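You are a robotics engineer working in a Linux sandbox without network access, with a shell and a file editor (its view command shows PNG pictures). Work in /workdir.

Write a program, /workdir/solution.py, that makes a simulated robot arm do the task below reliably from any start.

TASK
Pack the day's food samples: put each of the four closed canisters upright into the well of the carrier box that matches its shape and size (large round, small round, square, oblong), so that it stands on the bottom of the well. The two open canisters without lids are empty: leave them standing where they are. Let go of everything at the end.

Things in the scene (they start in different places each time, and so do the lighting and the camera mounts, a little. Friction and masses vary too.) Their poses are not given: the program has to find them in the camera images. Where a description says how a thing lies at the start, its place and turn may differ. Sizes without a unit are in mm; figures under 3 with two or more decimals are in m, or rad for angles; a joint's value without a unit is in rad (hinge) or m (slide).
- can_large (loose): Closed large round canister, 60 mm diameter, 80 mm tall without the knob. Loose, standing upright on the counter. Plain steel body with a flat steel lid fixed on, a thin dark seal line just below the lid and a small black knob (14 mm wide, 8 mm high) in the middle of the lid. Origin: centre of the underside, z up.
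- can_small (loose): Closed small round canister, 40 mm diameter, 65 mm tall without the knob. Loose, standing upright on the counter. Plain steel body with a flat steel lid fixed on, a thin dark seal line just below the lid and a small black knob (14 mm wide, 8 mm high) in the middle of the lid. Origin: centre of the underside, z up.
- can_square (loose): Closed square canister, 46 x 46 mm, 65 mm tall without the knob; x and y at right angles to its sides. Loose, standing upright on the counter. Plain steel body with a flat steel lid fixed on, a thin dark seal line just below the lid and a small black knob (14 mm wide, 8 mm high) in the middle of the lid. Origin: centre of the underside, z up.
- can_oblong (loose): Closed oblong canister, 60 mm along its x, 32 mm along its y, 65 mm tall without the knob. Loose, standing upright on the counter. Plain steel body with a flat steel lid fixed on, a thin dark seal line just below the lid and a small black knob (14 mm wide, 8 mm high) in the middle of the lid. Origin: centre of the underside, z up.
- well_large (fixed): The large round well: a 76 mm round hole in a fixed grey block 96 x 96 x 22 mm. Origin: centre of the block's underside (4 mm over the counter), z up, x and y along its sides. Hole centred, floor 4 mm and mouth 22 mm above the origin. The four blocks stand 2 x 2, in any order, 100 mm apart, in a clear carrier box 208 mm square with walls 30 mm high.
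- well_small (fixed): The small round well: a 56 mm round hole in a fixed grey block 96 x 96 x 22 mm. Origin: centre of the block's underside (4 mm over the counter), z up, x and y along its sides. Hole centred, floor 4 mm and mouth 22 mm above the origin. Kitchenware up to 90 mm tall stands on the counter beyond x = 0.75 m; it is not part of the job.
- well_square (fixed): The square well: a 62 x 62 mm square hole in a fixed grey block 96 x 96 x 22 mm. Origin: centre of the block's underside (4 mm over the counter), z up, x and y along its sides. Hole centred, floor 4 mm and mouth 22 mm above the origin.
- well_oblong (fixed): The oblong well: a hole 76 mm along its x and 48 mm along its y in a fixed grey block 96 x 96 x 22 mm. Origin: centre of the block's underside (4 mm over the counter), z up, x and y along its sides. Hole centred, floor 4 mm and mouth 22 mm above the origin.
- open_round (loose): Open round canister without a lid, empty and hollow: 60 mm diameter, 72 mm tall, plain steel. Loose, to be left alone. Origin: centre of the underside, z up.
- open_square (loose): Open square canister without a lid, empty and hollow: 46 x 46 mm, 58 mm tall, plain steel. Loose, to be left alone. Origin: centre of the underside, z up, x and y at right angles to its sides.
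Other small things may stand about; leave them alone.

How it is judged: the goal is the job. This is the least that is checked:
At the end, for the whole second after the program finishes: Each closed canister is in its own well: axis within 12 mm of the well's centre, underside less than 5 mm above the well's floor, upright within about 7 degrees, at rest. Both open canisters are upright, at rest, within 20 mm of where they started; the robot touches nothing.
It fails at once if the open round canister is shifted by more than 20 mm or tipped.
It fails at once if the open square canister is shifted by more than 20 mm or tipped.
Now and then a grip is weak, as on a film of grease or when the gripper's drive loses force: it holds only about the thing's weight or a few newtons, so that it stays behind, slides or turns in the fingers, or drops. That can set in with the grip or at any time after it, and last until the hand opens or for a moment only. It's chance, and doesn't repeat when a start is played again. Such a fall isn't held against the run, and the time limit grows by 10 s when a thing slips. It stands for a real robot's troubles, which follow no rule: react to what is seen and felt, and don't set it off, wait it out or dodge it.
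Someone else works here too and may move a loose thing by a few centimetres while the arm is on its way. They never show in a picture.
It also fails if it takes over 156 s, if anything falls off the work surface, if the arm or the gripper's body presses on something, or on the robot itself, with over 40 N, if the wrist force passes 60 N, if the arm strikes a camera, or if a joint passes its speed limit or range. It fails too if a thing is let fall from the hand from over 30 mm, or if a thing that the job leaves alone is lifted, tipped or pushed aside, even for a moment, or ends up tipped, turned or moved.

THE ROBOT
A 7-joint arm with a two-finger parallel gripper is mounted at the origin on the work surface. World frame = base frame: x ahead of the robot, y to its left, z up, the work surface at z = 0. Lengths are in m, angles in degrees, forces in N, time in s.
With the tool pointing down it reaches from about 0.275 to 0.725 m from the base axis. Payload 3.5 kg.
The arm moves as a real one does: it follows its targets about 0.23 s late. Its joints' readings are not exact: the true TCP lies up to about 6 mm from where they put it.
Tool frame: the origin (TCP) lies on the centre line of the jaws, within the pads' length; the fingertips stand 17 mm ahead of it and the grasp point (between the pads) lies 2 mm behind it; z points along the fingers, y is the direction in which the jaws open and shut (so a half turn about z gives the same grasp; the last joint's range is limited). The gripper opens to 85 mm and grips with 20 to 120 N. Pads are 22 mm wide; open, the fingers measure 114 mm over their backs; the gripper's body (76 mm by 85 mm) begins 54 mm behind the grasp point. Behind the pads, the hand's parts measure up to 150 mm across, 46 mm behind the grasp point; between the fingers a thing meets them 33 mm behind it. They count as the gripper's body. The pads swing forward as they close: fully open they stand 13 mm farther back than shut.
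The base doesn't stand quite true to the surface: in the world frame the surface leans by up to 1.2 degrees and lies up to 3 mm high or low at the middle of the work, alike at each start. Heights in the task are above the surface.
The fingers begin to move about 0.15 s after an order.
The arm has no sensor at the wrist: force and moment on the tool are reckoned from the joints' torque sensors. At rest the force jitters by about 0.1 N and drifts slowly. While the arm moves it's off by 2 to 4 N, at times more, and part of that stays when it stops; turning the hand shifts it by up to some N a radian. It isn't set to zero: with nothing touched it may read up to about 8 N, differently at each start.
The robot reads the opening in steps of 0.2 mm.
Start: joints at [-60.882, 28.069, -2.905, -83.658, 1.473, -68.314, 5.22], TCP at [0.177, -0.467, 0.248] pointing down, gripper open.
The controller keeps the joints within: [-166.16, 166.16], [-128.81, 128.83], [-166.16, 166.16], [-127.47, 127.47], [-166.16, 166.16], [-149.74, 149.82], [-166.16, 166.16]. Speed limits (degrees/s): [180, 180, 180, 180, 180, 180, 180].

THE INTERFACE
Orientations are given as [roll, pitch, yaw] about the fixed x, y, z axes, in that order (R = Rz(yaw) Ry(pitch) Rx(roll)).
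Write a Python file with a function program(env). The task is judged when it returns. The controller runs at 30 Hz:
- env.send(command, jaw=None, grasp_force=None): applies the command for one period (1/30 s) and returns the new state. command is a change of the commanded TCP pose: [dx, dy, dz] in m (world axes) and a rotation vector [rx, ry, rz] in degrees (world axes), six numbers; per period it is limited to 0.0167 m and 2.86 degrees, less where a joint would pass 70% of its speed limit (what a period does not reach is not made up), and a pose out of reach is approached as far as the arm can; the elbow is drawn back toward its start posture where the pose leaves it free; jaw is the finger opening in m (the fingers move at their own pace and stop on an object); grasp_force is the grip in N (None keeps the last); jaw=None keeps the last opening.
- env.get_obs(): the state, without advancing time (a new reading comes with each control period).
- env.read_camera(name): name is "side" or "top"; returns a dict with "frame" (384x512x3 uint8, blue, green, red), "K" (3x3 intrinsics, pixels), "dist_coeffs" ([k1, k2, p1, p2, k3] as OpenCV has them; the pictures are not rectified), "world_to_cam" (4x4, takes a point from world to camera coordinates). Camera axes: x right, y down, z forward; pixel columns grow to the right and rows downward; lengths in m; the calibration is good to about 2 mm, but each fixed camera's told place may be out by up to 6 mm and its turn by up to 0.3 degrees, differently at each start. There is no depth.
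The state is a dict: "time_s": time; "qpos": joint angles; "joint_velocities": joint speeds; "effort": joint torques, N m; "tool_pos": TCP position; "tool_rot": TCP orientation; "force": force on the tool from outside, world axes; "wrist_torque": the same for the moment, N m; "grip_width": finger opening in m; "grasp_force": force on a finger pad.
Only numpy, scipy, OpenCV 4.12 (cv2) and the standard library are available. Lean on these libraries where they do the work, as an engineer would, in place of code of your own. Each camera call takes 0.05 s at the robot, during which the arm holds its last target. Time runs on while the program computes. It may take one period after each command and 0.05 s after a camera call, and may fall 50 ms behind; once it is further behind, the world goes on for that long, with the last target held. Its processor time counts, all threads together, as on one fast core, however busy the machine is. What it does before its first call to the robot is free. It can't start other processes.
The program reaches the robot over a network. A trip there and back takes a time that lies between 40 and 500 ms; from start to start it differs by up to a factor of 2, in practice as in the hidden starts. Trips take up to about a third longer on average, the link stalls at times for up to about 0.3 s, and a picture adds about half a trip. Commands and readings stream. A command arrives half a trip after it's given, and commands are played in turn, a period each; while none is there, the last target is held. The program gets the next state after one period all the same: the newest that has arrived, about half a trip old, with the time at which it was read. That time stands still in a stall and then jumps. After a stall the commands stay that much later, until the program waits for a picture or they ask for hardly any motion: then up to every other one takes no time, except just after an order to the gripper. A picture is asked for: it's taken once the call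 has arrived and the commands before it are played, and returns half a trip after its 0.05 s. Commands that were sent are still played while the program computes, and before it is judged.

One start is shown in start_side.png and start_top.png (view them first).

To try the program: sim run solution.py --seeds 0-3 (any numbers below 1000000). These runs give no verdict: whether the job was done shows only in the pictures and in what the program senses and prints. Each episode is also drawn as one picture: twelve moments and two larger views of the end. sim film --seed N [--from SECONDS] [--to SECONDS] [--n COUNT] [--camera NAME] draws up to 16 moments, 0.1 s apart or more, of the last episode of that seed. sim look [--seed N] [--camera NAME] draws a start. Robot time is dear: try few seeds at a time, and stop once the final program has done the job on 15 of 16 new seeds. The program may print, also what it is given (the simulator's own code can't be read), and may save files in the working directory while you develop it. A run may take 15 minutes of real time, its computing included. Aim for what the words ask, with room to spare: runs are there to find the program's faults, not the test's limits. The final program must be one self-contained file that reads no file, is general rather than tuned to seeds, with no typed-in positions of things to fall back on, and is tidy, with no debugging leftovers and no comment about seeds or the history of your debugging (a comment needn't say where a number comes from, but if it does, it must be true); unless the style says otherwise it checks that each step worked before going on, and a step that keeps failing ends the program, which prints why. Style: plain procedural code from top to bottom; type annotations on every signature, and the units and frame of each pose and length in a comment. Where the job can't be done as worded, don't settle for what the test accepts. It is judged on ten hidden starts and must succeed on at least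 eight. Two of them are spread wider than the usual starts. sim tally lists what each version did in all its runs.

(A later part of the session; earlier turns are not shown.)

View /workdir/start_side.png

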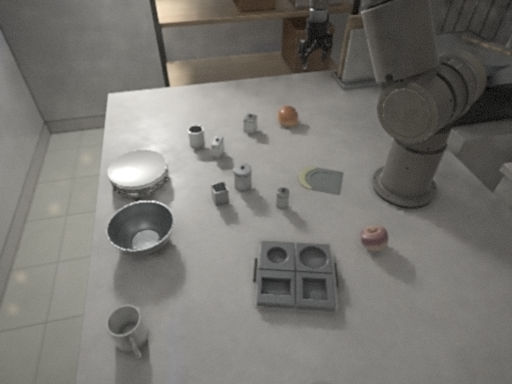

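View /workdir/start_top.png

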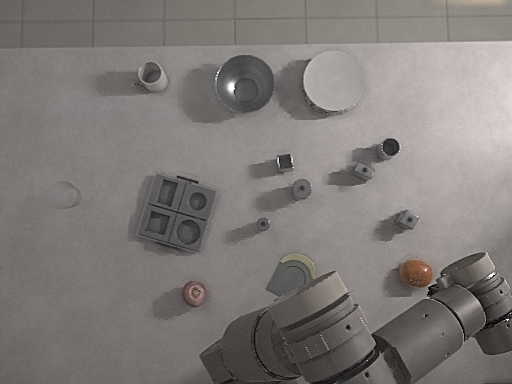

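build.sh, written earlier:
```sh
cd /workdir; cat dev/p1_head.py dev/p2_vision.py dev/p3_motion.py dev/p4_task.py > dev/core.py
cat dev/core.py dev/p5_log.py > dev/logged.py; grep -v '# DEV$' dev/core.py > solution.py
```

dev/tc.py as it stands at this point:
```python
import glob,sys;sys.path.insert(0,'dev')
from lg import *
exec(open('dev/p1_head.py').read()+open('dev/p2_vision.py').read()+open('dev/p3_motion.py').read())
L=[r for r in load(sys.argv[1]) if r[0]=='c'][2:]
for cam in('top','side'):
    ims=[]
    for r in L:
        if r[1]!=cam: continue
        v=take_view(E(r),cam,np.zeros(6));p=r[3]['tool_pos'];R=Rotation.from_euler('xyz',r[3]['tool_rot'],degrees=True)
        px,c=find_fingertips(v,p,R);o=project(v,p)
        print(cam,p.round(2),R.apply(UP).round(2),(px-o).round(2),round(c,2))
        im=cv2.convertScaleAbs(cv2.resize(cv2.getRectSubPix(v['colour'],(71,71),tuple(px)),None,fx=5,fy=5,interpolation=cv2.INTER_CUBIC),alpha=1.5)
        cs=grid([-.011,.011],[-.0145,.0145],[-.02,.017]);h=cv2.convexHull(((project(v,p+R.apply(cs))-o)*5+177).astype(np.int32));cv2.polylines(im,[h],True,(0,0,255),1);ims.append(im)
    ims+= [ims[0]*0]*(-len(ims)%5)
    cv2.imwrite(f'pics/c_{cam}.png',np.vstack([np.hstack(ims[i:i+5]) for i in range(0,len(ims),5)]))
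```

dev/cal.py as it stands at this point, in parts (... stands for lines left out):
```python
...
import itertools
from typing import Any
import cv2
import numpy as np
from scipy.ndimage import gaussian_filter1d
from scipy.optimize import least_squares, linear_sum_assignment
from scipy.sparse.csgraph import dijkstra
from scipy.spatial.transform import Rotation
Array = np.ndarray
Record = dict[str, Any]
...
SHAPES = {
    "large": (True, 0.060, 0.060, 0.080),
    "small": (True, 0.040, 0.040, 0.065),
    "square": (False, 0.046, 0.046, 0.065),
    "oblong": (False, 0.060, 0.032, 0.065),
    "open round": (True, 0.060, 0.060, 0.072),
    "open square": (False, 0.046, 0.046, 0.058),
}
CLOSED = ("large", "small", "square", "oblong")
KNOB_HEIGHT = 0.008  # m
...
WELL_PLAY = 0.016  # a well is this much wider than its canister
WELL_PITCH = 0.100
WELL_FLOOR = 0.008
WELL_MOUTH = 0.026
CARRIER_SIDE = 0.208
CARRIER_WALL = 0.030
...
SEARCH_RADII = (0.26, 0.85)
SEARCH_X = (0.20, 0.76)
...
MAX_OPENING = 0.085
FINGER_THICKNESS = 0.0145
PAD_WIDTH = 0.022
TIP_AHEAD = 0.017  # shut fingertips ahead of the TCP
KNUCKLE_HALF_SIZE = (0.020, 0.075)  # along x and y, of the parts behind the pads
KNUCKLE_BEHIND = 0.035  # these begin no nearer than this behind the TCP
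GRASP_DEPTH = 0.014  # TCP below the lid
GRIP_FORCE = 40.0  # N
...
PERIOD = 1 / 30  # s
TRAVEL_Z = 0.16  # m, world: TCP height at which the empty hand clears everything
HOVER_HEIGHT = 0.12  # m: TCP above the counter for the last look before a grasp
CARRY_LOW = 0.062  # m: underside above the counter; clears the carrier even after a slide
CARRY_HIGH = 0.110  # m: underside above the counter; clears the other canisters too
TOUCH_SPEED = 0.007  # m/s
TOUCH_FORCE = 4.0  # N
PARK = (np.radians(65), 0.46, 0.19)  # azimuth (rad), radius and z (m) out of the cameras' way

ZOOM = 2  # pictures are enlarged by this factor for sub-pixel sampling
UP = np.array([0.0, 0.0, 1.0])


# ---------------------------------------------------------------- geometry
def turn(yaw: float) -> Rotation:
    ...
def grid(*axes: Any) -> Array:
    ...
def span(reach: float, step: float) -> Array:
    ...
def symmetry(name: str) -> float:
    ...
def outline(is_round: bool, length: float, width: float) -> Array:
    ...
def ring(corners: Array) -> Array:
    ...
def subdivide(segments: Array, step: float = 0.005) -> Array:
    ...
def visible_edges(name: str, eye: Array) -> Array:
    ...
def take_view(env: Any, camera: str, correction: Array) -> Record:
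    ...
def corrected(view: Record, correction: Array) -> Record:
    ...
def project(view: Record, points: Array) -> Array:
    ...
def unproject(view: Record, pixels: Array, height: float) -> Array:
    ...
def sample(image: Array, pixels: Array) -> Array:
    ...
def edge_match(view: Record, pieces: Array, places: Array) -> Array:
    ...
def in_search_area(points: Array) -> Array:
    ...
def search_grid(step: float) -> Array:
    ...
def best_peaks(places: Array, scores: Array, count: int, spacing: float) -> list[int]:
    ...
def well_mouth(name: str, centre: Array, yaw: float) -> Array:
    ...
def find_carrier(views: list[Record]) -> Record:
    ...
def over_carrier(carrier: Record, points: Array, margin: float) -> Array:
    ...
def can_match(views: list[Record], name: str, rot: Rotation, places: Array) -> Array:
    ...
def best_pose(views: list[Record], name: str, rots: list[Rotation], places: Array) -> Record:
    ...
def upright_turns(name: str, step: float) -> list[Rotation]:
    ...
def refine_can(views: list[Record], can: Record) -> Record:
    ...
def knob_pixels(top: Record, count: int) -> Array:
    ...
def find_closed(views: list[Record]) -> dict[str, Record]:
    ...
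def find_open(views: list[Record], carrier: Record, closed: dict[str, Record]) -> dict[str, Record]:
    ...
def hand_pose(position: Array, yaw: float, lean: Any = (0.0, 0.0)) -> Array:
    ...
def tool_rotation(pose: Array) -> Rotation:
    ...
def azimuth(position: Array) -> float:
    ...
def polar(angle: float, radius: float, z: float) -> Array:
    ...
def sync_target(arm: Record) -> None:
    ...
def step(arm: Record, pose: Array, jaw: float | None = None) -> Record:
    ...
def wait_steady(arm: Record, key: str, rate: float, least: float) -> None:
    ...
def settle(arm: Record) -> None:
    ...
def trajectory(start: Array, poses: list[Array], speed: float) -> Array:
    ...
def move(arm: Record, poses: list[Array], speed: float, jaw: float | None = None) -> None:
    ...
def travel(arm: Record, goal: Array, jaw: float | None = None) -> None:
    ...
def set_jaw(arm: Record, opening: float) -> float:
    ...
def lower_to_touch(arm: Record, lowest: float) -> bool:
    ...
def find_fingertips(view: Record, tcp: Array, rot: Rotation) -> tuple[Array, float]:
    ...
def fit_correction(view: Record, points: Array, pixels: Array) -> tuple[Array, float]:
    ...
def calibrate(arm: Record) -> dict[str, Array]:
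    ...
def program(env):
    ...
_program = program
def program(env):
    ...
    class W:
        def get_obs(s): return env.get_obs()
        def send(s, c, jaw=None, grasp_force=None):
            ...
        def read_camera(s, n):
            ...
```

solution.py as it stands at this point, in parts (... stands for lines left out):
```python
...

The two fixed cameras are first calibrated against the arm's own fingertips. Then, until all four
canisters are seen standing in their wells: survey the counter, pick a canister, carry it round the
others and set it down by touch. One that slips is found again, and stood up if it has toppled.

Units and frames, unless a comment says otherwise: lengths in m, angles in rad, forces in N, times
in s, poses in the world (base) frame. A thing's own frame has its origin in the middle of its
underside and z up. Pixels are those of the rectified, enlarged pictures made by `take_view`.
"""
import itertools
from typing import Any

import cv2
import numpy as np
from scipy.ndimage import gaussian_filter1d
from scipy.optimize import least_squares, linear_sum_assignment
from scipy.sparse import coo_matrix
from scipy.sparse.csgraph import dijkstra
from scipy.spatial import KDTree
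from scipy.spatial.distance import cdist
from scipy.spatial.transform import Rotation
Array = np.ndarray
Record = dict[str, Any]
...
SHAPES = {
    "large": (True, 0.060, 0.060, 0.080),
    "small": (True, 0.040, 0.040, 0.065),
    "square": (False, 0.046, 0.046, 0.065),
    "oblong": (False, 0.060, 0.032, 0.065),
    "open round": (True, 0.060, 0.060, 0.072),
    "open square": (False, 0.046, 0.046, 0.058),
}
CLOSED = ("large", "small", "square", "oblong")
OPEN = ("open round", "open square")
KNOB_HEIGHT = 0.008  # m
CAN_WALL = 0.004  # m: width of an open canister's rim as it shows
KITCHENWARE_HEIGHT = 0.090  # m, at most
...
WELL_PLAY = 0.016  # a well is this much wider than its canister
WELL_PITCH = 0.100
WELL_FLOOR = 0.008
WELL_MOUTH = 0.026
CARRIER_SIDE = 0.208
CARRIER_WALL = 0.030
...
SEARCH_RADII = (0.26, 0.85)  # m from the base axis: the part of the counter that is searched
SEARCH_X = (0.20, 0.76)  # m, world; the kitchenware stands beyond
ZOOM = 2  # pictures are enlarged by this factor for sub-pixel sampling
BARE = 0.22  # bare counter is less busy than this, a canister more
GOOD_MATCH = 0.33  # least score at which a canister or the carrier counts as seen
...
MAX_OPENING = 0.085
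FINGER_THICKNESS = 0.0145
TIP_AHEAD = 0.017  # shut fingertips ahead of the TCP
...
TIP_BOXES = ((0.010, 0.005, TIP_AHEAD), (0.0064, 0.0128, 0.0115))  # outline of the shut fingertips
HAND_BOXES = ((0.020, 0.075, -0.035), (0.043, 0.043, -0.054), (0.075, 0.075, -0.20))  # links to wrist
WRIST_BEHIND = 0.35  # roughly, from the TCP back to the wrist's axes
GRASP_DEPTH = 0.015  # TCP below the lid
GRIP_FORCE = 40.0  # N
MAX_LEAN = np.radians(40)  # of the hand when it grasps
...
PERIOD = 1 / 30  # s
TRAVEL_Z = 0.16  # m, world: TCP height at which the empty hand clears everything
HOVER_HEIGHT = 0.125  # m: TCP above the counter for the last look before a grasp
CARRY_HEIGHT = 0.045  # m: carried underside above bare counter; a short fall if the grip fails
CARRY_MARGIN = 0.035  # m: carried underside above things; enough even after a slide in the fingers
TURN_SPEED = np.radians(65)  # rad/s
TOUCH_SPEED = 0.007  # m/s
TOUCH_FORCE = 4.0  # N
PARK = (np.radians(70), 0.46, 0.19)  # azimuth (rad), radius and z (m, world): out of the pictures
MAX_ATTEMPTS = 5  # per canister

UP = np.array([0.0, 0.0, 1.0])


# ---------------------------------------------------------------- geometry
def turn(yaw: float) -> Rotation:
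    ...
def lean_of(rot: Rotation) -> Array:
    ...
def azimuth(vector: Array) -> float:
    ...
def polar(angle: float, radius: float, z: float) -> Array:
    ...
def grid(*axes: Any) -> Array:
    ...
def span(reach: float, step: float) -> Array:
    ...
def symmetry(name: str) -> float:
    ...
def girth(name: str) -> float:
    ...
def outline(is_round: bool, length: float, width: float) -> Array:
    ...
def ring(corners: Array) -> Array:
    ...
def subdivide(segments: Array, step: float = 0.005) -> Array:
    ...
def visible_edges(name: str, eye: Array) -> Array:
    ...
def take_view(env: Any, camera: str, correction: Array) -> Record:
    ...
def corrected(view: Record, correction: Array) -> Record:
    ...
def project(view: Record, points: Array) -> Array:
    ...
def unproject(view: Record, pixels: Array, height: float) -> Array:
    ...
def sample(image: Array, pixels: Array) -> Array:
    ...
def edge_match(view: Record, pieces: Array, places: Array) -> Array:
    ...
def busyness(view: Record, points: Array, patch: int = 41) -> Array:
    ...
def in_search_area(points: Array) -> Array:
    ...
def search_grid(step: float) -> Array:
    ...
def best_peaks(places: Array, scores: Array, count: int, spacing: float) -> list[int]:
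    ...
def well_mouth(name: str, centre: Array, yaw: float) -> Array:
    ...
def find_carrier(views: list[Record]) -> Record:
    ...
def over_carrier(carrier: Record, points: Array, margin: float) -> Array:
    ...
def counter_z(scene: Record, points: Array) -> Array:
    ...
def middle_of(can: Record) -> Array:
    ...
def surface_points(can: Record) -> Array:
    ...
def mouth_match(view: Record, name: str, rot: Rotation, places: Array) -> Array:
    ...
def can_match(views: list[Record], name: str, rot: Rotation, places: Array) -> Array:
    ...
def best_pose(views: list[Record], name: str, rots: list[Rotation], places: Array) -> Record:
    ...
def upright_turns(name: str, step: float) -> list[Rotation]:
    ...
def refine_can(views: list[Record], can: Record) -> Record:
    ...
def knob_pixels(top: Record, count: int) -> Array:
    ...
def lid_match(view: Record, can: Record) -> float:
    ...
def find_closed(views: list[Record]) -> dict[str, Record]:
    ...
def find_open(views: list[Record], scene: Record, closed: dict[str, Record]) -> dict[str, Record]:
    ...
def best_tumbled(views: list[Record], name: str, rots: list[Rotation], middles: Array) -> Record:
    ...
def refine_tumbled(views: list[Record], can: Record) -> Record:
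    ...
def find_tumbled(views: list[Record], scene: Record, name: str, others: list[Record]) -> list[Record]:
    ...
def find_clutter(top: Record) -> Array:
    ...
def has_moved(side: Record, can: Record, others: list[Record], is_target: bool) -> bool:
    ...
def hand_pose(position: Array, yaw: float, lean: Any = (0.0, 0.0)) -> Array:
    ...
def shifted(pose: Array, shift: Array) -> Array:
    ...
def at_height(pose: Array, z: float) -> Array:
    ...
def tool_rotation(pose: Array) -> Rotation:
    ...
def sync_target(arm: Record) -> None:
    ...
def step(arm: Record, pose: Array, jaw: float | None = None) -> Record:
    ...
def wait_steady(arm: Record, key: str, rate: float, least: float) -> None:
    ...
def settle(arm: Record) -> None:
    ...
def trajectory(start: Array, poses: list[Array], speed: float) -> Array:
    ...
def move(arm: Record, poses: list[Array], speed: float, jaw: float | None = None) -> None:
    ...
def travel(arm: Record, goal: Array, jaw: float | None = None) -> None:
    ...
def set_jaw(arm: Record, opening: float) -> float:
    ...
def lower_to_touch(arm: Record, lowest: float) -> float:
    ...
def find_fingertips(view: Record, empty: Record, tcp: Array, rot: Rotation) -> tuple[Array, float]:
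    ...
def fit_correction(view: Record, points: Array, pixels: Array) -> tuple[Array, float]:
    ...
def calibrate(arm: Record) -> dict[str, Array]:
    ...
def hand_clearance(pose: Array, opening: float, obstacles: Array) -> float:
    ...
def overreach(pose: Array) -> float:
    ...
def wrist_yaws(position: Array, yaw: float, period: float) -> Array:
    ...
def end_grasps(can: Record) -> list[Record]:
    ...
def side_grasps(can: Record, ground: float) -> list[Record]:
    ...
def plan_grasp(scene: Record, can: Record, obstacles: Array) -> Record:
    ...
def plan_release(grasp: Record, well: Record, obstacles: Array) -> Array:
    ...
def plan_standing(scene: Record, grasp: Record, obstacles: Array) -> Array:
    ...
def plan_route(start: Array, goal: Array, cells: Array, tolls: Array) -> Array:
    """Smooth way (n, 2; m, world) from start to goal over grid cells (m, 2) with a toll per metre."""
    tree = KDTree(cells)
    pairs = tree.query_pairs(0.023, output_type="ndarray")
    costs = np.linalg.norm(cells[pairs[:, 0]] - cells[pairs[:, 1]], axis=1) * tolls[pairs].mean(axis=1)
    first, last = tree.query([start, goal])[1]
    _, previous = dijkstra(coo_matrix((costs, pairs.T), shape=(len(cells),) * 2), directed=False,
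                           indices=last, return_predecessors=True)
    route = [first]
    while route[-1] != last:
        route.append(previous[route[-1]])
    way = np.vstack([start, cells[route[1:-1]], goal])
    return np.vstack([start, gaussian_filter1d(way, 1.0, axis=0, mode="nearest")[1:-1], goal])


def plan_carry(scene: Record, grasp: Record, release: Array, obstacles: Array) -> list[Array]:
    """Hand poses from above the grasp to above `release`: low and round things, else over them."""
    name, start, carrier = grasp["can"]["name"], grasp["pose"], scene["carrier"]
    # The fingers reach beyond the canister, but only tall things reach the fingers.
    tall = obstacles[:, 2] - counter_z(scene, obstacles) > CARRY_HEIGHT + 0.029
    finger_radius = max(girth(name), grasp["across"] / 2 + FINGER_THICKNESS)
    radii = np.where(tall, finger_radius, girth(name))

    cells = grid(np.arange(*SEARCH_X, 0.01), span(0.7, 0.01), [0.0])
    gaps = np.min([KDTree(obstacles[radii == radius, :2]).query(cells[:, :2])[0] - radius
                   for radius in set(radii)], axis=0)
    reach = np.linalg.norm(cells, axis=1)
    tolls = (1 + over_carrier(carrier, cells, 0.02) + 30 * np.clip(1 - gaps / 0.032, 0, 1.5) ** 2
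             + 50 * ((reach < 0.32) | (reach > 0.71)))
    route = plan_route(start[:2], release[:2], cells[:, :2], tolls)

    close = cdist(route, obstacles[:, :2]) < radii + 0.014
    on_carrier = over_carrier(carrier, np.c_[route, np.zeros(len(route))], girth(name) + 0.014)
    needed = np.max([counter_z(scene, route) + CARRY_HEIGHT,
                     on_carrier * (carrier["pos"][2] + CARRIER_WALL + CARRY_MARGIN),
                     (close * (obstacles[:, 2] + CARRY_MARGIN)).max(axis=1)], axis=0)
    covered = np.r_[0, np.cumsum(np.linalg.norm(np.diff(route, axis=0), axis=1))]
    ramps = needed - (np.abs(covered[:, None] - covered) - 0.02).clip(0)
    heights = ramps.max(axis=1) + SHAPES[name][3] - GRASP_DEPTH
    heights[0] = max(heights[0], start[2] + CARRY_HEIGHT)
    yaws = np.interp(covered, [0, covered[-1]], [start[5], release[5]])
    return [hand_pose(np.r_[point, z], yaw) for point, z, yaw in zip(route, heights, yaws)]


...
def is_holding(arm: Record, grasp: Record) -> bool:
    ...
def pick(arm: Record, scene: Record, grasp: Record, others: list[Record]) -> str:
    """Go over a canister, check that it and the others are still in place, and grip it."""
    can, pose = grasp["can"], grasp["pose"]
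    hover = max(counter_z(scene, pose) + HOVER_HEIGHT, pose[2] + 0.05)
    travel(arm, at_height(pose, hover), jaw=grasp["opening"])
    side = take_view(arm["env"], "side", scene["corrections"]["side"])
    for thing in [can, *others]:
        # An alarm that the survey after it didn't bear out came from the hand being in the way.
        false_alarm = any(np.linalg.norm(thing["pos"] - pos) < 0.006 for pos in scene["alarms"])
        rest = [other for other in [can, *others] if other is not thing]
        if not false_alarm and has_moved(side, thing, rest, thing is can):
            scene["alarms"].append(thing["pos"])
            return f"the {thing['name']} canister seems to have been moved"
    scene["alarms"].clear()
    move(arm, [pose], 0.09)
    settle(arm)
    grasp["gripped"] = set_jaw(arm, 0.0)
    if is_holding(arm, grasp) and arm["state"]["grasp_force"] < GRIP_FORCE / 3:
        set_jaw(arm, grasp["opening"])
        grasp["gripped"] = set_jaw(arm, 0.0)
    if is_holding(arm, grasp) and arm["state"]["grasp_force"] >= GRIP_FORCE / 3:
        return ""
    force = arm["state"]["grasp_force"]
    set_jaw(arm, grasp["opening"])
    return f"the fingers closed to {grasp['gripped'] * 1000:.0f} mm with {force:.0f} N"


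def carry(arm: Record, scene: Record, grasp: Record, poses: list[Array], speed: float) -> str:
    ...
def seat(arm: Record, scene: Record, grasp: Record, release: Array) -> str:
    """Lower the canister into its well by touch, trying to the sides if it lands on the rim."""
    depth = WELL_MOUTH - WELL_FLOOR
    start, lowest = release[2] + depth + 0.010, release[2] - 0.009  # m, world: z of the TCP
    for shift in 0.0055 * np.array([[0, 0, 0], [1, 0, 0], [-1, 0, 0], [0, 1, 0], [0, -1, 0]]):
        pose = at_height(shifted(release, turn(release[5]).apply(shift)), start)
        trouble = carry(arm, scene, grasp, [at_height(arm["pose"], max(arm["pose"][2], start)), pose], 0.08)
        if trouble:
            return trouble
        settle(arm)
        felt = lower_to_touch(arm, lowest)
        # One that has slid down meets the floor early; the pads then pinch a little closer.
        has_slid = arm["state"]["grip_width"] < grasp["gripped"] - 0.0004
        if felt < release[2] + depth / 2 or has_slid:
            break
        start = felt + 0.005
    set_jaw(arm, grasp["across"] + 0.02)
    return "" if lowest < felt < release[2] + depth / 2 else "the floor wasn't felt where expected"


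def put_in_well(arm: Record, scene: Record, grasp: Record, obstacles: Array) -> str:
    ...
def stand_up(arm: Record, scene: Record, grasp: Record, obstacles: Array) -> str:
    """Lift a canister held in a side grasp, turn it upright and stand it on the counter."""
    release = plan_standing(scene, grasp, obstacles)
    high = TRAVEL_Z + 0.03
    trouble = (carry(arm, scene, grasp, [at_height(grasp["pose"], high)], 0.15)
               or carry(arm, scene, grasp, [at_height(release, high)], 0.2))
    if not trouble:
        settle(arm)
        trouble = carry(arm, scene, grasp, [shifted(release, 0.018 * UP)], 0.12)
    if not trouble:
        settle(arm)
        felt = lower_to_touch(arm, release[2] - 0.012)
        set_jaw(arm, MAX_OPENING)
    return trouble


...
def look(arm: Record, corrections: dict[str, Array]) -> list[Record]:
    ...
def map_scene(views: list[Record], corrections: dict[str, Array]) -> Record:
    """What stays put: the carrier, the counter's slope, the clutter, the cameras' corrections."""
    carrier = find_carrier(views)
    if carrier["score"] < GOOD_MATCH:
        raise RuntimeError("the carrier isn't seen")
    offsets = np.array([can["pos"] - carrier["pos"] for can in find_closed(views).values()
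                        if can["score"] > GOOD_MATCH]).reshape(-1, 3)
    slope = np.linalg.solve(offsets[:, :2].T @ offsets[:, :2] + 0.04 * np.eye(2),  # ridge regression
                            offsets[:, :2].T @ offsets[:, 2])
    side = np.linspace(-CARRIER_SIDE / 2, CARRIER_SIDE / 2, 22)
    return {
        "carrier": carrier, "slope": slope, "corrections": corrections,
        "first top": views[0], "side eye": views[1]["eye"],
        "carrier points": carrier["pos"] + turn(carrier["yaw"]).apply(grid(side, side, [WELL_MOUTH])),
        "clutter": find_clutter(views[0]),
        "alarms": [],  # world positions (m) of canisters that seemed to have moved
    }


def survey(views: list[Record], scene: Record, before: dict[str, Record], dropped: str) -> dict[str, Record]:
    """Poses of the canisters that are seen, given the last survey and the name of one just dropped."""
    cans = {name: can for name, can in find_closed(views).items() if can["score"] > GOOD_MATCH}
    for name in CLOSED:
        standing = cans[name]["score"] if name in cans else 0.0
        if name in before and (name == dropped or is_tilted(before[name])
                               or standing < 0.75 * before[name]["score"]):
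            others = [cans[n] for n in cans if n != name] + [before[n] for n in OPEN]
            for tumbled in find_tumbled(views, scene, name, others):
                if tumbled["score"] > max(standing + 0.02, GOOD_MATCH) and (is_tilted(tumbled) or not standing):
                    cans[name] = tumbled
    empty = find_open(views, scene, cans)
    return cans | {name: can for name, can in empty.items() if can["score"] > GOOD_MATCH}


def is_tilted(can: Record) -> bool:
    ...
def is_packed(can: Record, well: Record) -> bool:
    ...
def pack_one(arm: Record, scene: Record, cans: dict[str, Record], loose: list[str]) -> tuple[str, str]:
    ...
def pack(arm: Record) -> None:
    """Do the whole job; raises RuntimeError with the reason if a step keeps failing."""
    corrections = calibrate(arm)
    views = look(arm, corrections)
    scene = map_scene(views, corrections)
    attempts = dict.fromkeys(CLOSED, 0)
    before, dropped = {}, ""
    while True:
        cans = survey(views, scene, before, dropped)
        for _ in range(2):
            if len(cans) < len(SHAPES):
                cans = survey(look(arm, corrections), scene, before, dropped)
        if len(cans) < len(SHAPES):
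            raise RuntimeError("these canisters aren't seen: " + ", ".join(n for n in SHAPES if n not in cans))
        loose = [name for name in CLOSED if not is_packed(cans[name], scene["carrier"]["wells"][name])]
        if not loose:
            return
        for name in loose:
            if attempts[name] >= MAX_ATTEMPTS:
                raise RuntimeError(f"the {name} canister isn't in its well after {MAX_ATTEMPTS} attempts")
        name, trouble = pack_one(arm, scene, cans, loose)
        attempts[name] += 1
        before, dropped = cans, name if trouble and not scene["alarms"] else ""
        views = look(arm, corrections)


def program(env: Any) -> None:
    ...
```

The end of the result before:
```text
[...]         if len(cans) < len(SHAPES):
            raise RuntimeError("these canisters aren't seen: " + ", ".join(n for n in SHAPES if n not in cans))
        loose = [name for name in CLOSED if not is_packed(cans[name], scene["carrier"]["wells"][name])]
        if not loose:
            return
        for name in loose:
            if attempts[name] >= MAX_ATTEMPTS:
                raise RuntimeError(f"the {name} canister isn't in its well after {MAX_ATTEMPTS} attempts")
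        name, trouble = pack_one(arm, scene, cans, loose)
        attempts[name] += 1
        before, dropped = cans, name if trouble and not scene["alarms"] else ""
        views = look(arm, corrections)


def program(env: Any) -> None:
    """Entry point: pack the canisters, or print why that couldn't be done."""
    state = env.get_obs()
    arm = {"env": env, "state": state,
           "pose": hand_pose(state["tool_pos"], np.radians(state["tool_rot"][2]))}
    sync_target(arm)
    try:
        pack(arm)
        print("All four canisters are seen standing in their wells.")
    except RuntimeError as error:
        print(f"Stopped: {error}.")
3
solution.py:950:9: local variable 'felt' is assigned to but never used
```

```bash
cd /workdir; python3 - <<'E'
def rep(s,a,b):
    assert s.count(a)==1,(s.count(a),a);return s.replace(a,b)
s=open('dev/p4_task.py').read()
s=rep(s,'''    high = TRAVEL_Z + 0.03
''','''    high, lowest = TRAVEL_Z + 0.03, release[2] - 0.012  # m, world: z of the TCP
''')
s=rep(s,'lower_to_touch(arm, release[2] - 0.012)','lower_to_touch(arm, lowest)')
s=rep(s,'''        set_jaw(arm, MAX_OPENING)
''','''        set_jaw(arm, MAX_OPENING)
        trouble = "" if felt > lowest else "the counter wasn't felt under it"
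''')
s=rep(s,'over grid cells (m, 2) with','over grid cells (k, 2) with')
s=rep(s,'''                if tumbled["score"] > max(standing + 0.02, GOOD_MATCH) and (is_tilted(tumbled) or not standing):
''','''                fits_better = tumbled["score"] > max(standing + 0.02, GOOD_MATCH)
                if fits_better and (is_tilted(tumbled) or name not in cans):
''')
s=rep(s,'''        if len(cans) < len(SHAPES):
            raise RuntimeError("these canisters aren't seen: " + ", ".join(n for n in SHAPES if n not in cans))''','''        missing = [name for name in SHAPES if name not in cans]
        if missing:
            raise RuntimeError("these canisters aren't seen: " + ", ".join(missing))''')
s=rep(s,'''    side = np.linspace(-CARRIER_SIDE / 2, CARRIER_SIDE / 2, 22)
''','''    side = np.linspace(-CARRIER_SIDE / 2, CARRIER_SIDE / 2, 22)  # m, carrier frame
''')
s=rep(s,'''    high, lowest =''','''    high, lowest =''')
s=rep(s,'''    hover = max(counter_z(scene, pose) + HOVER_HEIGHT, pose[2] + 0.05)
''','''    hover = max(counter_z(scene, pose) + HOVER_HEIGHT, pose[2] + 0.05)  # m, world: z of the TCP
''')
s=rep(s,'''    close = cdist(route''','''    # Height of the underside (m, world) that each point of the route needs, joined by ramps.
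    close = cdist(route''')
open('dev/p4_task.py','w').write(s)
s=open('dev/p2_vision.py').read()
s=s.replace('(m, 3)','(k, 3)')
open('dev/p2_vision.py','w').write(s)
s=open('dev/p1_head.py').read()
s=rep(s,'out of the pictures',"out of the cameras' way")
s=rep(s,'made by `take_view`.\n','made by `take_view`.\nIn brackets, n and k stand for array sizes and m for metres.\n')
open('dev/p1_head.py','w').write(s)
E
sh dev/build.sh; python3 -m pyflakes solution.py; wc -l solution.py; sed -n 321,640p solution.py
```

```bash
cd /workdir; sim run solution.py --seeds 100-107 | grep -v printed
```

```text
1067 solution.py
# ---------------------------------------------------------------- finding the canisters
# A canister is its "name", "pos" (m, world: middle of the underside), "rot" (own frame in the
# world) and the "score" of its match. `views` are the top and the side view, in that order.

def middle_of(can: Record) -> Array:
    """World position (m) of the middle of a canister."""
    return can["pos"] + can["rot"].apply(SHAPES[can["name"]][3] / 2 * UP)


def surface_points(can: Record) -> Array:
    """World points (n, 3) round the sides of a canister, and on its knob."""
    is_round, length, width, height = SHAPES[can["name"]]
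    rim = subdivide(ring(outline(is_round, length, width)))[:, 0]
    points = [rim + z * UP for z in np.linspace(0, height, 5)]
    if can["name"] in CLOSED:
        points.append(outline(False, 0.012, 0.012) + (height + KNOB_HEIGHT) * UP)
    return can["pos"] + can["rot"].apply(np.vstack(points))


def mouth_match(view: Record, name: str, rot: Rotation, places: Array) -> Array:
    """How well the dark mouth of an open canister shows at each place (k, 3): -1 to 1."""
    is_round, length, width, height = SHAPES[name]
    mouth = subdivide(ring(rot.apply(outline(is_round, length - 2 * CAN_WALL, width - 2 * CAN_WALL))))
    inside, outside = (sample(view["level"], project(view, places[:, None] + height * UP + scale * mouth[:, 0]))
                       for scale in (0.65, 1.35))
    darker = np.clip((outside - inside) / 0.2, -1, 1).mean(axis=1)
    return (darker + edge_match(view, mouth + height * UP, places)) / 2


def can_match(views: list[Record], name: str, rot: Rotation, places: Array) -> Array:
    """How well a canister with orientation `rot` shows at each place (k, 3), mean over the views."""
    matrix = rot.as_matrix()
    knob = matrix[:, 2] * (SHAPES[name][3] + 0.7 * KNOB_HEIGHT)
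    total = np.zeros(len(places))
    for view in views:
        eye = (view["eye"] - places.mean(axis=0)) @ matrix
        edges = edge_match(view, visible_edges(name, eye) @ matrix.T, places)
        if name in CLOSED:
            darkness = sample(view["knobs"], project(view, places + knob)[None])[0]
            total += edges + 0.3 * darkness / (darkness + 0.2)
        else:
            total += 0.4 * edges + 0.6 * mouth_match(view, name, rot, places)
    return total / len(views)


def best_pose(views: list[Record], name: str, rots: list[Rotation], places: Array) -> Record:
    """The best of all combinations of the orientations and places (k, 3) for a canister."""
    scores = np.array([can_match(views, name, rot, places) for rot in rots])
    row, column = np.unravel_index(scores.argmax(), scores.shape)
    return {"name": name, "pos": places[column], "rot": rots[row], "score": scores.max()}


def upright_turns(name: str, step: float) -> list[Rotation]:
    """The distinguishable orientations of a standing canister, `step` (rad) apart."""
    return [turn(yaw) for yaw in np.arange(0, max(symmetry(name), step) - 1e-6, step)]


def refine_can(views: list[Record], can: Record) -> Record:
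    """The pose of a standing canister, searched finely around the given one."""
    rots = [turn(a) * can["rot"] for a in (span(0.12, 0.04) if symmetry(can["name"]) else [0.0])]
    offsets = grid(span(0.003, 0.001), span(0.003, 0.001), span(0.003, 0.0015))
    return best_pose(views, can["name"], rots, can["pos"] + offsets)


def knob_pixels(top: Record, count: int) -> Array:
    """Pixels (n, 2) of the most knob-like spots over the search area."""
    darkness = top["knobs"]
    rows, columns = np.nonzero((darkness > 0.08) & (darkness == cv2.dilate(darkness, np.ones((9, 9)))))
    pixels = np.c_[columns, rows][np.argsort(-darkness[rows, columns])]
    return pixels[in_search_area(unproject(top, pixels, SHAPES["small"][3]))][:count]


def lid_match(view: Record, can: Record) -> float:
    """How well a standing canister's lid shows as an even patch that ends at its outline: -1 to 1."""
    is_round, length, width, height = SHAPES[can["name"]]
    rings = (subdivide(ring(outline(is_round, length + grow, width + grow)), 0.003)[:, 0] + height * UP
             for grow in (-0.007, 0.007))  # m, own frame
    pixels = (project(view, can["pos"] + can["rot"].apply(points))[None] for points in rings)
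    inside, outside = (np.log(sample(view["grey"], row) + 20) for row in pixels)
    lid = np.median(inside)
    return float(np.tanh(np.abs(outside - lid) / 0.12).mean() - np.tanh(np.abs(inside - lid) / 0.12).mean())


def find_closed(views: list[Record]) -> dict[str, Record]:
    """Poses of the closed canisters that are seen standing, each under a knob of its own."""
    pixels = knob_pixels(views[0], 8)
    nearby = grid(span(0.0015, 0.0015), span(0.0015, 0.0015), [0.0])
    fits = []
    for name in CLOSED:
        knob = SHAPES[name][3] + 0.7 * KNOB_HEIGHT
        columns = np.stack([unproject(views[0], pixels, knob + z) - knob * UP
                            for z in np.arange(-0.012, 0.034, 0.004)], axis=1)
        fits.append([best_pose(views, name, upright_turns(name, np.radians(10)),
                               (column[:, None] + nearby).reshape(-1, 3)) for column in columns])
    # Each shape goes to the spot that suits it, judged by its edges, its lid and the knob's darkness.
    fits = [[refine_can(views, fit) if fit["score"] > 0.3 else fit for fit in row] for row in fits]
    scores = np.array([[fit["score"] + 0.3 * sum(lid_match(view, fit) for view in views) for fit in row]
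                       for row in fits])
    scores += views[0]["knobs"][pixels[:, 1], pixels[:, 0]].clip(None, 0.3)
    return {CLOSED[i]: fits[i][j] for i, j in zip(*linear_sum_assignment(scores, maximize=True))}


def find_open(views: list[Record], scene: Record, closed: dict[str, Record]) -> dict[str, Record]:
    """Poses of the two open canisters, clear of the carrier, the closed ones and each other."""
    places = search_grid(0.005)
    places[:, 2] = counter_z(scene, places)
    free = ((busyness(views[0], places + SHAPES["open square"][3] * UP) > BARE)
            & ~over_carrier(scene["carrier"], places, 0.015))
    for can in closed.values():
        free[free] = cdist(places[free, :2], surface_points(can)[:, :2]).min(axis=1) > 0.02
        free &= np.linalg.norm((places - middle_of(can))[:, :2], axis=1) > 0.03
    places = places[free]
    if not len(places):
        return {}
    nearby = grid(span(0.004, 0.002), span(0.004, 0.002), span(0.006, 0.003))
    options = []
    for name in OPEN:
        rots = upright_turns(name, np.radians(10))
        scores = np.max([mouth_match(views[0], name, rot, places) for rot in rots], axis=0)
        options.append([best_pose(views, name, rots, places[i] + nearby)
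                        for i in best_peaks(places, scores, 5, 0.03)])
    pairs = [(a, b) for a, b in itertools.product(*options) if np.linalg.norm(a["pos"] - b["pos"]) > 0.045]
    pair = max(pairs, key=lambda both: both[0]["score"] + both[1]["score"], default=())
    return {can["name"]: refine_can(views, can) for can in pair}


def best_tumbled(views: list[Record], name: str, rots: list[Rotation], middles: Array) -> Record:
    """As `best_pose`, but for places (k, 3) of the canister's middle rather than its underside."""
    half = SHAPES[name][3] / 2 * UP
    return max((best_pose(views, name, [rot], middles - rot.apply(half)) for rot in rots),
               key=lambda can: can["score"])


def refine_tumbled(views: list[Record], can: Record) -> Record:
    """The pose of a canister, searched in all six degrees of freedom around the given one."""
    nudges = np.vstack([np.zeros(3), np.eye(3), -np.eye(3)])
    offsets = grid(*[[-1, 0, 1]] * 3)
    for angle, shift in [(0.12, 0.002)] * 3 + [(0.06, 0.001)] * 3 + [(0.03, 0.0007)] * 2:
        rots = [can["rot"] * Rotation.from_rotvec(angle * nudge) for nudge in nudges]
        can = best_tumbled(views, can["name"], rots, middle_of(can) + shift * offsets)
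    return can


def find_tumbled(views: list[Record], scene: Record, name: str, others: list[Record]) -> list[Record]:
    """Best pose, if any, of a canister that may lean or lie, where the first survey had no edges."""
    top = views[0]
    is_round, length, width, height = SHAPES[name]
    fresh = np.minimum(np.linalg.norm(top["edges"], axis=2),
                       np.linalg.norm(top["edges"] - scene["first top"]["edges"], axis=2))
    for other in others:
        hull = cv2.convexHull(project(top, surface_points(other)).astype(np.int32))
        cv2.fillConvexPoly(fresh, hull, 0)
        cv2.polylines(fresh, [hull], True, 0, 7)
    places = search_grid(0.005)
    places[:, 2] = counter_z(scene, places)
    amount = sample(cv2.blur(fresh ** 2, (45, 45)), project(top, places[:, None] + 0.04 * UP))[:, 0]
    sites = [places[i] for i in best_peaks(places, amount, 2, 0.04)
             if amount[i] > max(0.5 * amount.max(), 0.06)]

    corners = outline(is_round, length, width) - height / 2 * UP  # of the underside, from the middle
    nearby = grid(span(0.024, 0.004), span(0.024, 0.004), [0.0])
    fits = []
    for site, tilt, roll in itertools.product(
            sites, np.radians([20, 40, 65, 90]), upright_turns(name, np.pi / 2)):
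        tipped = Rotation.from_euler("y", tilt) * roll
        rests = [WELL_FLOOR, 0.017, WELL_MOUTH] if over_carrier(scene["carrier"], site, 0.03) else []
        for rest in [0.0, *rests]:
            middles = site + nearby + (rest - tipped.apply(corners)[:, 2].min()) * UP
            rots = [turn(heading) * tipped for heading in np.radians(np.arange(0, 360, 12))]
            fits.append(best_tumbled(views, name, rots, middles))
    fits.sort(key=lambda can: -can["score"])
    return sorted((refine_tumbled(views, can) for can in fits[:8]), key=lambda can: -can["score"])[:1]


def find_clutter(top: Record) -> Array:
    """World points (n, 3) that stand for things outside the job: coloured ones and the kitchenware."""
    colour = cv2.blur(top["colour"], (7, 7))[::4, ::4] + 20.0
    tint = colour / colour.mean(axis=2, keepdims=True)
    coloured = np.ptp(tint - np.median(tint, axis=(0, 1)), axis=2) > 0.13
    coloured = cv2.morphologyEx(coloured.astype(np.uint8), cv2.MORPH_OPEN, np.ones((4, 4)))
    points = unproject(top, 4 * np.argwhere(coloured)[:, ::-1], 0.04)
    points = points[(points[:, 0] > 0.15) & (np.hypot(points[:, 0], points[:, 1]) > 0.22)]
    beyond = grid(SEARCH_X[1] + np.arange(0, 0.07, 0.007), span(0.6, 0.007), [KITCHENWARE_HEIGHT])
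    kitchenware = beyond[busyness(top, beyond, 9) > 0.3]
    return np.vstack([points, points + 0.035 * UP, kitchenware, kitchenware - 0.04 * UP])


def has_moved(side: Record, can: Record, others: list[Record], is_target: bool) -> bool:
    """Whether the side view shows a canister away from where it was.

    The one about to be grasped must be confirmed. The hand may hide the rest, so they count as
    moved only if they show clearly somewhere else.
    """
    places = can["pos"] + grid(span(0.06, 0.003), span(0.06, 0.003), [0.0])
    distance = np.linalg.norm(places - can["pos"], axis=1)
    elsewhere = (distance > 0.009) & (cdist(places, [other["pos"] for other in others]).min(axis=1) > 0.035)
    scores = can_match([side], can["name"], can["rot"], places)
    here, there = scores[distance < 0.005].max(), scores[elsewhere].max()
    return bool(here < max(there - 0.04, 0.28) if is_target else there > max(here + 0.1, 0.42))


# ---------------------------------------------------------------- moving the arm
# A hand pose is [x, y, z, lean_x, lean_y, yaw]: the TCP (m, world), then the tool pointing down,
# turned by yaw (rad) about z and leant by the rotation vector [lean_x, lean_y, 0] (rad, world).
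# `arm` holds the env, the last state, the hand pose last asked for and the controller's target.

def hand_pose(position: Array, yaw: float, lean: Any = (0.0, 0.0)) -> Array:
    """Hand pose from a TCP position (m, world), a yaw and a lean (rad, world)."""
    return np.r_[position, lean[:2], yaw]


def shifted(pose: Array, shift: Array) -> Array:
    """A hand pose moved by `shift` (m, world)."""
    return np.r_[pose[:3] + shift, pose[3:]]


def at_height(pose: Array, z: float) -> Array:
    """A hand pose with its TCP raised or lowered to `z` (m, world)."""
    return np.r_[pose[:2], z, pose[3:]]


def tool_rotation(pose: Array) -> Rotation:
    """Orientation of the tool frame in the world for a hand pose."""
    return Rotation.from_rotvec([pose[3], pose[4], 0]) * Rotation.from_euler("xz", [np.pi, pose[5]])


def sync_target(arm: Record) -> None:
    """Take the measured pose of the resting arm as the controller's target."""
    arm["pos"] = np.array(arm["state"]["tool_pos"])
    arm["rot"] = Rotation.from_euler("xyz", arm["state"]["tool_rot"], degrees=True)


def step(arm: Record, pose: Array, jaw: float | None = None) -> Record:
    """Command a hand pose, and perhaps an opening (m), for one period; returns the new state."""
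    spin = (tool_rotation(pose) * arm["rot"].inv()).as_rotvec()
    spin *= min(1.0, TURN_SPEED * 1.1 * PERIOD / (np.linalg.norm(spin) + 1e-12))  # the rest comes later
    state = arm["env"].send(np.r_[pose[:3] - arm["pos"], np.degrees(spin)], jaw=jaw, grasp_force=GRIP_FORCE)
    arm.update(pose=pose, pos=pose[:3], rot=Rotation.from_rotvec(spin) * arm["rot"], state=state)
    return arm["state"]


def wait_steady(arm: Record, key: str, rate: float, least: float) -> None:
    """Hold the pose for `least` s or more, until state[key] changes by under `rate` per second."""
    start = last = arm["state"]
    while last["time_s"] - start["time_s"] < 4.0:
        state = step(arm, arm["pose"])
        elapsed = state["time_s"] - last["time_s"]
        if elapsed > 0.09:
            steady = np.linalg.norm(state[key] - last[key]) < rate * elapsed
            if steady and state["time_s"] - start["time_s"] > least:
                return
            last = state


def settle(arm: Record) -> None:
    """Wait for the arm to come to rest, and make up for motion that it fell short of."""
    goal = arm["pose"]
    for _ in range(4):
        wait_steady(arm, "tool_pos", 0.004, 0.3)
        if np.linalg.norm(arm["state"]["tool_pos"] - goal[:3]) > 0.004:
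            wait_steady(arm, "tool_pos", 0.004, 0.5)
        sync_target(arm)
        if (np.linalg.norm(goal[:3] - arm["pos"]) < 0.004
                and (tool_rotation(goal) * arm["rot"].inv()).magnitude() < np.radians(1.5)):
            return
        arm["pose"] = np.r_[arm["pos"], goal[3:]]
        move(arm, [goal], 0.1)
    raise RuntimeError(f"the arm can't reach {goal[:3].round(3)}")


def trajectory(start: Array, poses: list[Array], speed: float) -> Array:
    """Hand poses, one per period, through `poses` at up to `speed` (m/s) with rounded corners."""
    knots = np.array([start, *poses])
    legs = np.diff(knots, axis=0)
    durations = np.maximum(np.linalg.norm(legs[:, :3], axis=1) / speed,
                           np.linalg.norm(legs[:, 3:], axis=1) / TURN_SPEED)
    times = np.r_[0, np.cumsum(durations + 1e-6)]
    ticks = np.arange(-6, times[-1] / PERIOD + 7) * PERIOD
    path = np.column_stack([np.interp(ticks, times, column) for column in knots.T])
    return gaussian_filter1d(path, 3.0, axis=0, mode="nearest", radius=6)


def move(arm: Record, poses: list[Array], speed: float, jaw: float | None = None) -> None:
    """Go through the hand poses at up to `speed` (m/s), ordering the opening `jaw` (m) at once."""
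    for pose in trajectory(arm["pose"], poses, speed):
        step(arm, pose, jaw)
        jaw = None


def travel(arm: Record, goal: Array, jaw: float | None = None) -> None:
    """Take the empty hand up, round the base and down to the hand pose `goal`, and let it settle."""
    start = arm["pose"]
    if start[2] < 0.11:
        move(arm, [at_height(start, 0.14)], 0.2)
    ends = [np.r_[azimuth(p), np.hypot(p[0], p[1]), max(p[2], TRAVEL_Z), p[3:]] for p in (start, goal)]
    arc = [np.r_[polar(*p[:3]), p[3:]] for p in np.linspace(*ends, 12)]
    move(arm, [*arc, goal], 0.38, jaw)
    settle(arm)


def set_jaw(arm: Record, opening: float) -> float:
    """Order an opening (m), wait for the fingers to stop, and return the opening they reached."""
    step(arm, arm["pose"], opening)
    wait_steady(arm, "grip_width", 0.004, 0.6)
    return arm["state"]["grip_width"]


def lower_to_touch(arm: Record, lowest: float) -> float:
    """Creep down until something is felt, or to z = `lowest`; returns the TCP's z then (m, world)."""
    baseline = np.mean([step(arm, arm["pose"])["force"][2] for _ in range(3)])
    deadline = arm["state"]["time_s"] + 2 * (arm["pose"][2] - lowest) / TOUCH_SPEED + 2
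    while arm["state"]["tool_pos"][2] > lowest + 0.0015 and arm["state"]["time_s"] < deadline:
        # The arm is stiff: keeping the target close to the reading bounds the force in a stall.
        z = max(arm["pose"][2] - TOUCH_SPEED * PERIOD, arm["state"]["tool_pos"][2] - 0.003, lowest)
        state = step(arm, at_height(arm["pose"], z))
        if state["force"][2] - baseline > TOUCH_FORCE:
            step(arm, at_height(arm["pose"], state["tool_pos"][2] + 0.001))
            return state["tool_pos"][2]
    return lowest
```

```text
seed 100: ran (100.59 s, 3.14 s of it while the program computed)
  peaks (forces smoothed over 0.04 s; joint_speed as a share of its limit): {'wrist_N': 17.76, 'joint_speed': 0.5}
    28 s, large canister: set down in its well
    49 s, square canister: set down in its well
    71 s, small canister: set down in its well
    95 s, oblong canister: set down in its well
    All four canisters are seen standing in their wells.
seed 101: ran (103.5 s, 3.6 s of it while the program computed)
  peaks (forces smoothed over 0.04 s; joint_speed as a share of its limit): {'wrist_N': 21.31, 'joint_speed': 0.37}
    30 s, square canister: set down in its well
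    51 s, small canister: set down in its well
    74 s, large canister: set down in its well
    98 s, oblong canister: set down in its well
    All four canisters are seen standing in their wells.
seed 102: ran (103.55 s, 3.41 s of it while the program computed)
  peaks (forces smoothed over 0.04 s; joint_speed as a share of its limit): {'wrist_N': 40.65, 'joint_speed': 0.57}; upsets: ['can_large was moved 26 mm at 1.8 s']
    30 s, large canister: set down in its well
    52 s, square canister: set down in its well
    74 s, oblong canister: set down in its well
    97 s, small canister: set down in its well
    All four canisters are seen standing in their wells.
seed 103: ran (99.6 s, 3.08 s of it while the program computed)
  peaks (forces smoothed over 0.04 s; joint_speed as a share of its limit): {'wrist_N': 27.93, 'joint_speed': 0.54}; upsets: ['can_large was moved 18 mm at 1.8 s']
    29 s, oblong canister: set down in its well
    50 s, large canister: set down in its well
    71 s, small canister: set down in its well
    94 s, square canister: set down in its well
    All four canisters are seen standing in their wells.
seed 104: ran (98.67 s, 3.42 s of it while the program computed)
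  peaks (forces smoothed over 0.04 s; joint_speed as a share of its limit): {'wrist_N': 19.3, 'joint_speed': 0.53}
    29 s, square canister: set down in its well
    49 s, small canister: set down in its well
    71 s, large canister: set down in its well
    93 s, oblong canister: set down in its well
    All four canisters are seen standing in their wells.
seed 105: ran (100.1 s, 3.21 s of it while the program computed)
  peaks (forces smoothed over 0.04 s; joint_speed as a share of its limit): {'wrist_N': 31.49, 'joint_speed': 0.56}; upsets: ['can_large was moved 29 mm at 2.1 s']
    30 s, large canister: set down in its well
    51 s, small canister: set down in its well
    71 s, oblong canister: set down in its well
    94 s, square canister: set down in its well
    All four canisters are seen standing in their wells.
seed 106: ran (108.15 s, 3.08 s of it while the program computed)
  peaks (forces smoothed over 0.04 s; joint_speed as a share of its limit): {'wrist_N': 31.95, 'joint_speed': 0.35}
    31 s, oblong canister: set down in its well
    53 s, small canister: set down in its well
    76 s, large canister: set down in its well
    102 s, square canister: set down in its well
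    All four canisters are seen standing in their wells.
seed 107: ran (103.14 s, 2.98 s of it while the program computed)
  peaks (forces smoothed over 0.04 s; joint_speed as a share of its limit): {'wrist_N': 19.87, 'joint_speed': 0.52}
    29 s, large canister: set down in its well
    51 s, square canister: set down in its well
    73 s, small canister: set down in its well
    98 s, oblong canister: set down in its well
    All four canisters are seen standing in their wells.
seed 100 drawn, picture: /workdir/pics/film_53_100.png
seed 101 drawn, picture: /workdir/pics/film_53_101.png
seed 102 drawn, picture: /workdir/pics/film_53_102.png
seed 103 drawn, picture: /workdir/pics/film_53_103.png
seed 104 drawn, picture: /workdir/pics/film_53_104.png
seed 105 drawn, picture: /workdir/pics/film_53_105.png
seed 106 drawn, picture: /workdir/pics/film_53_106.png
seed 107 drawn, picture: /workdir/pics/film_53_107.png
8 run
```

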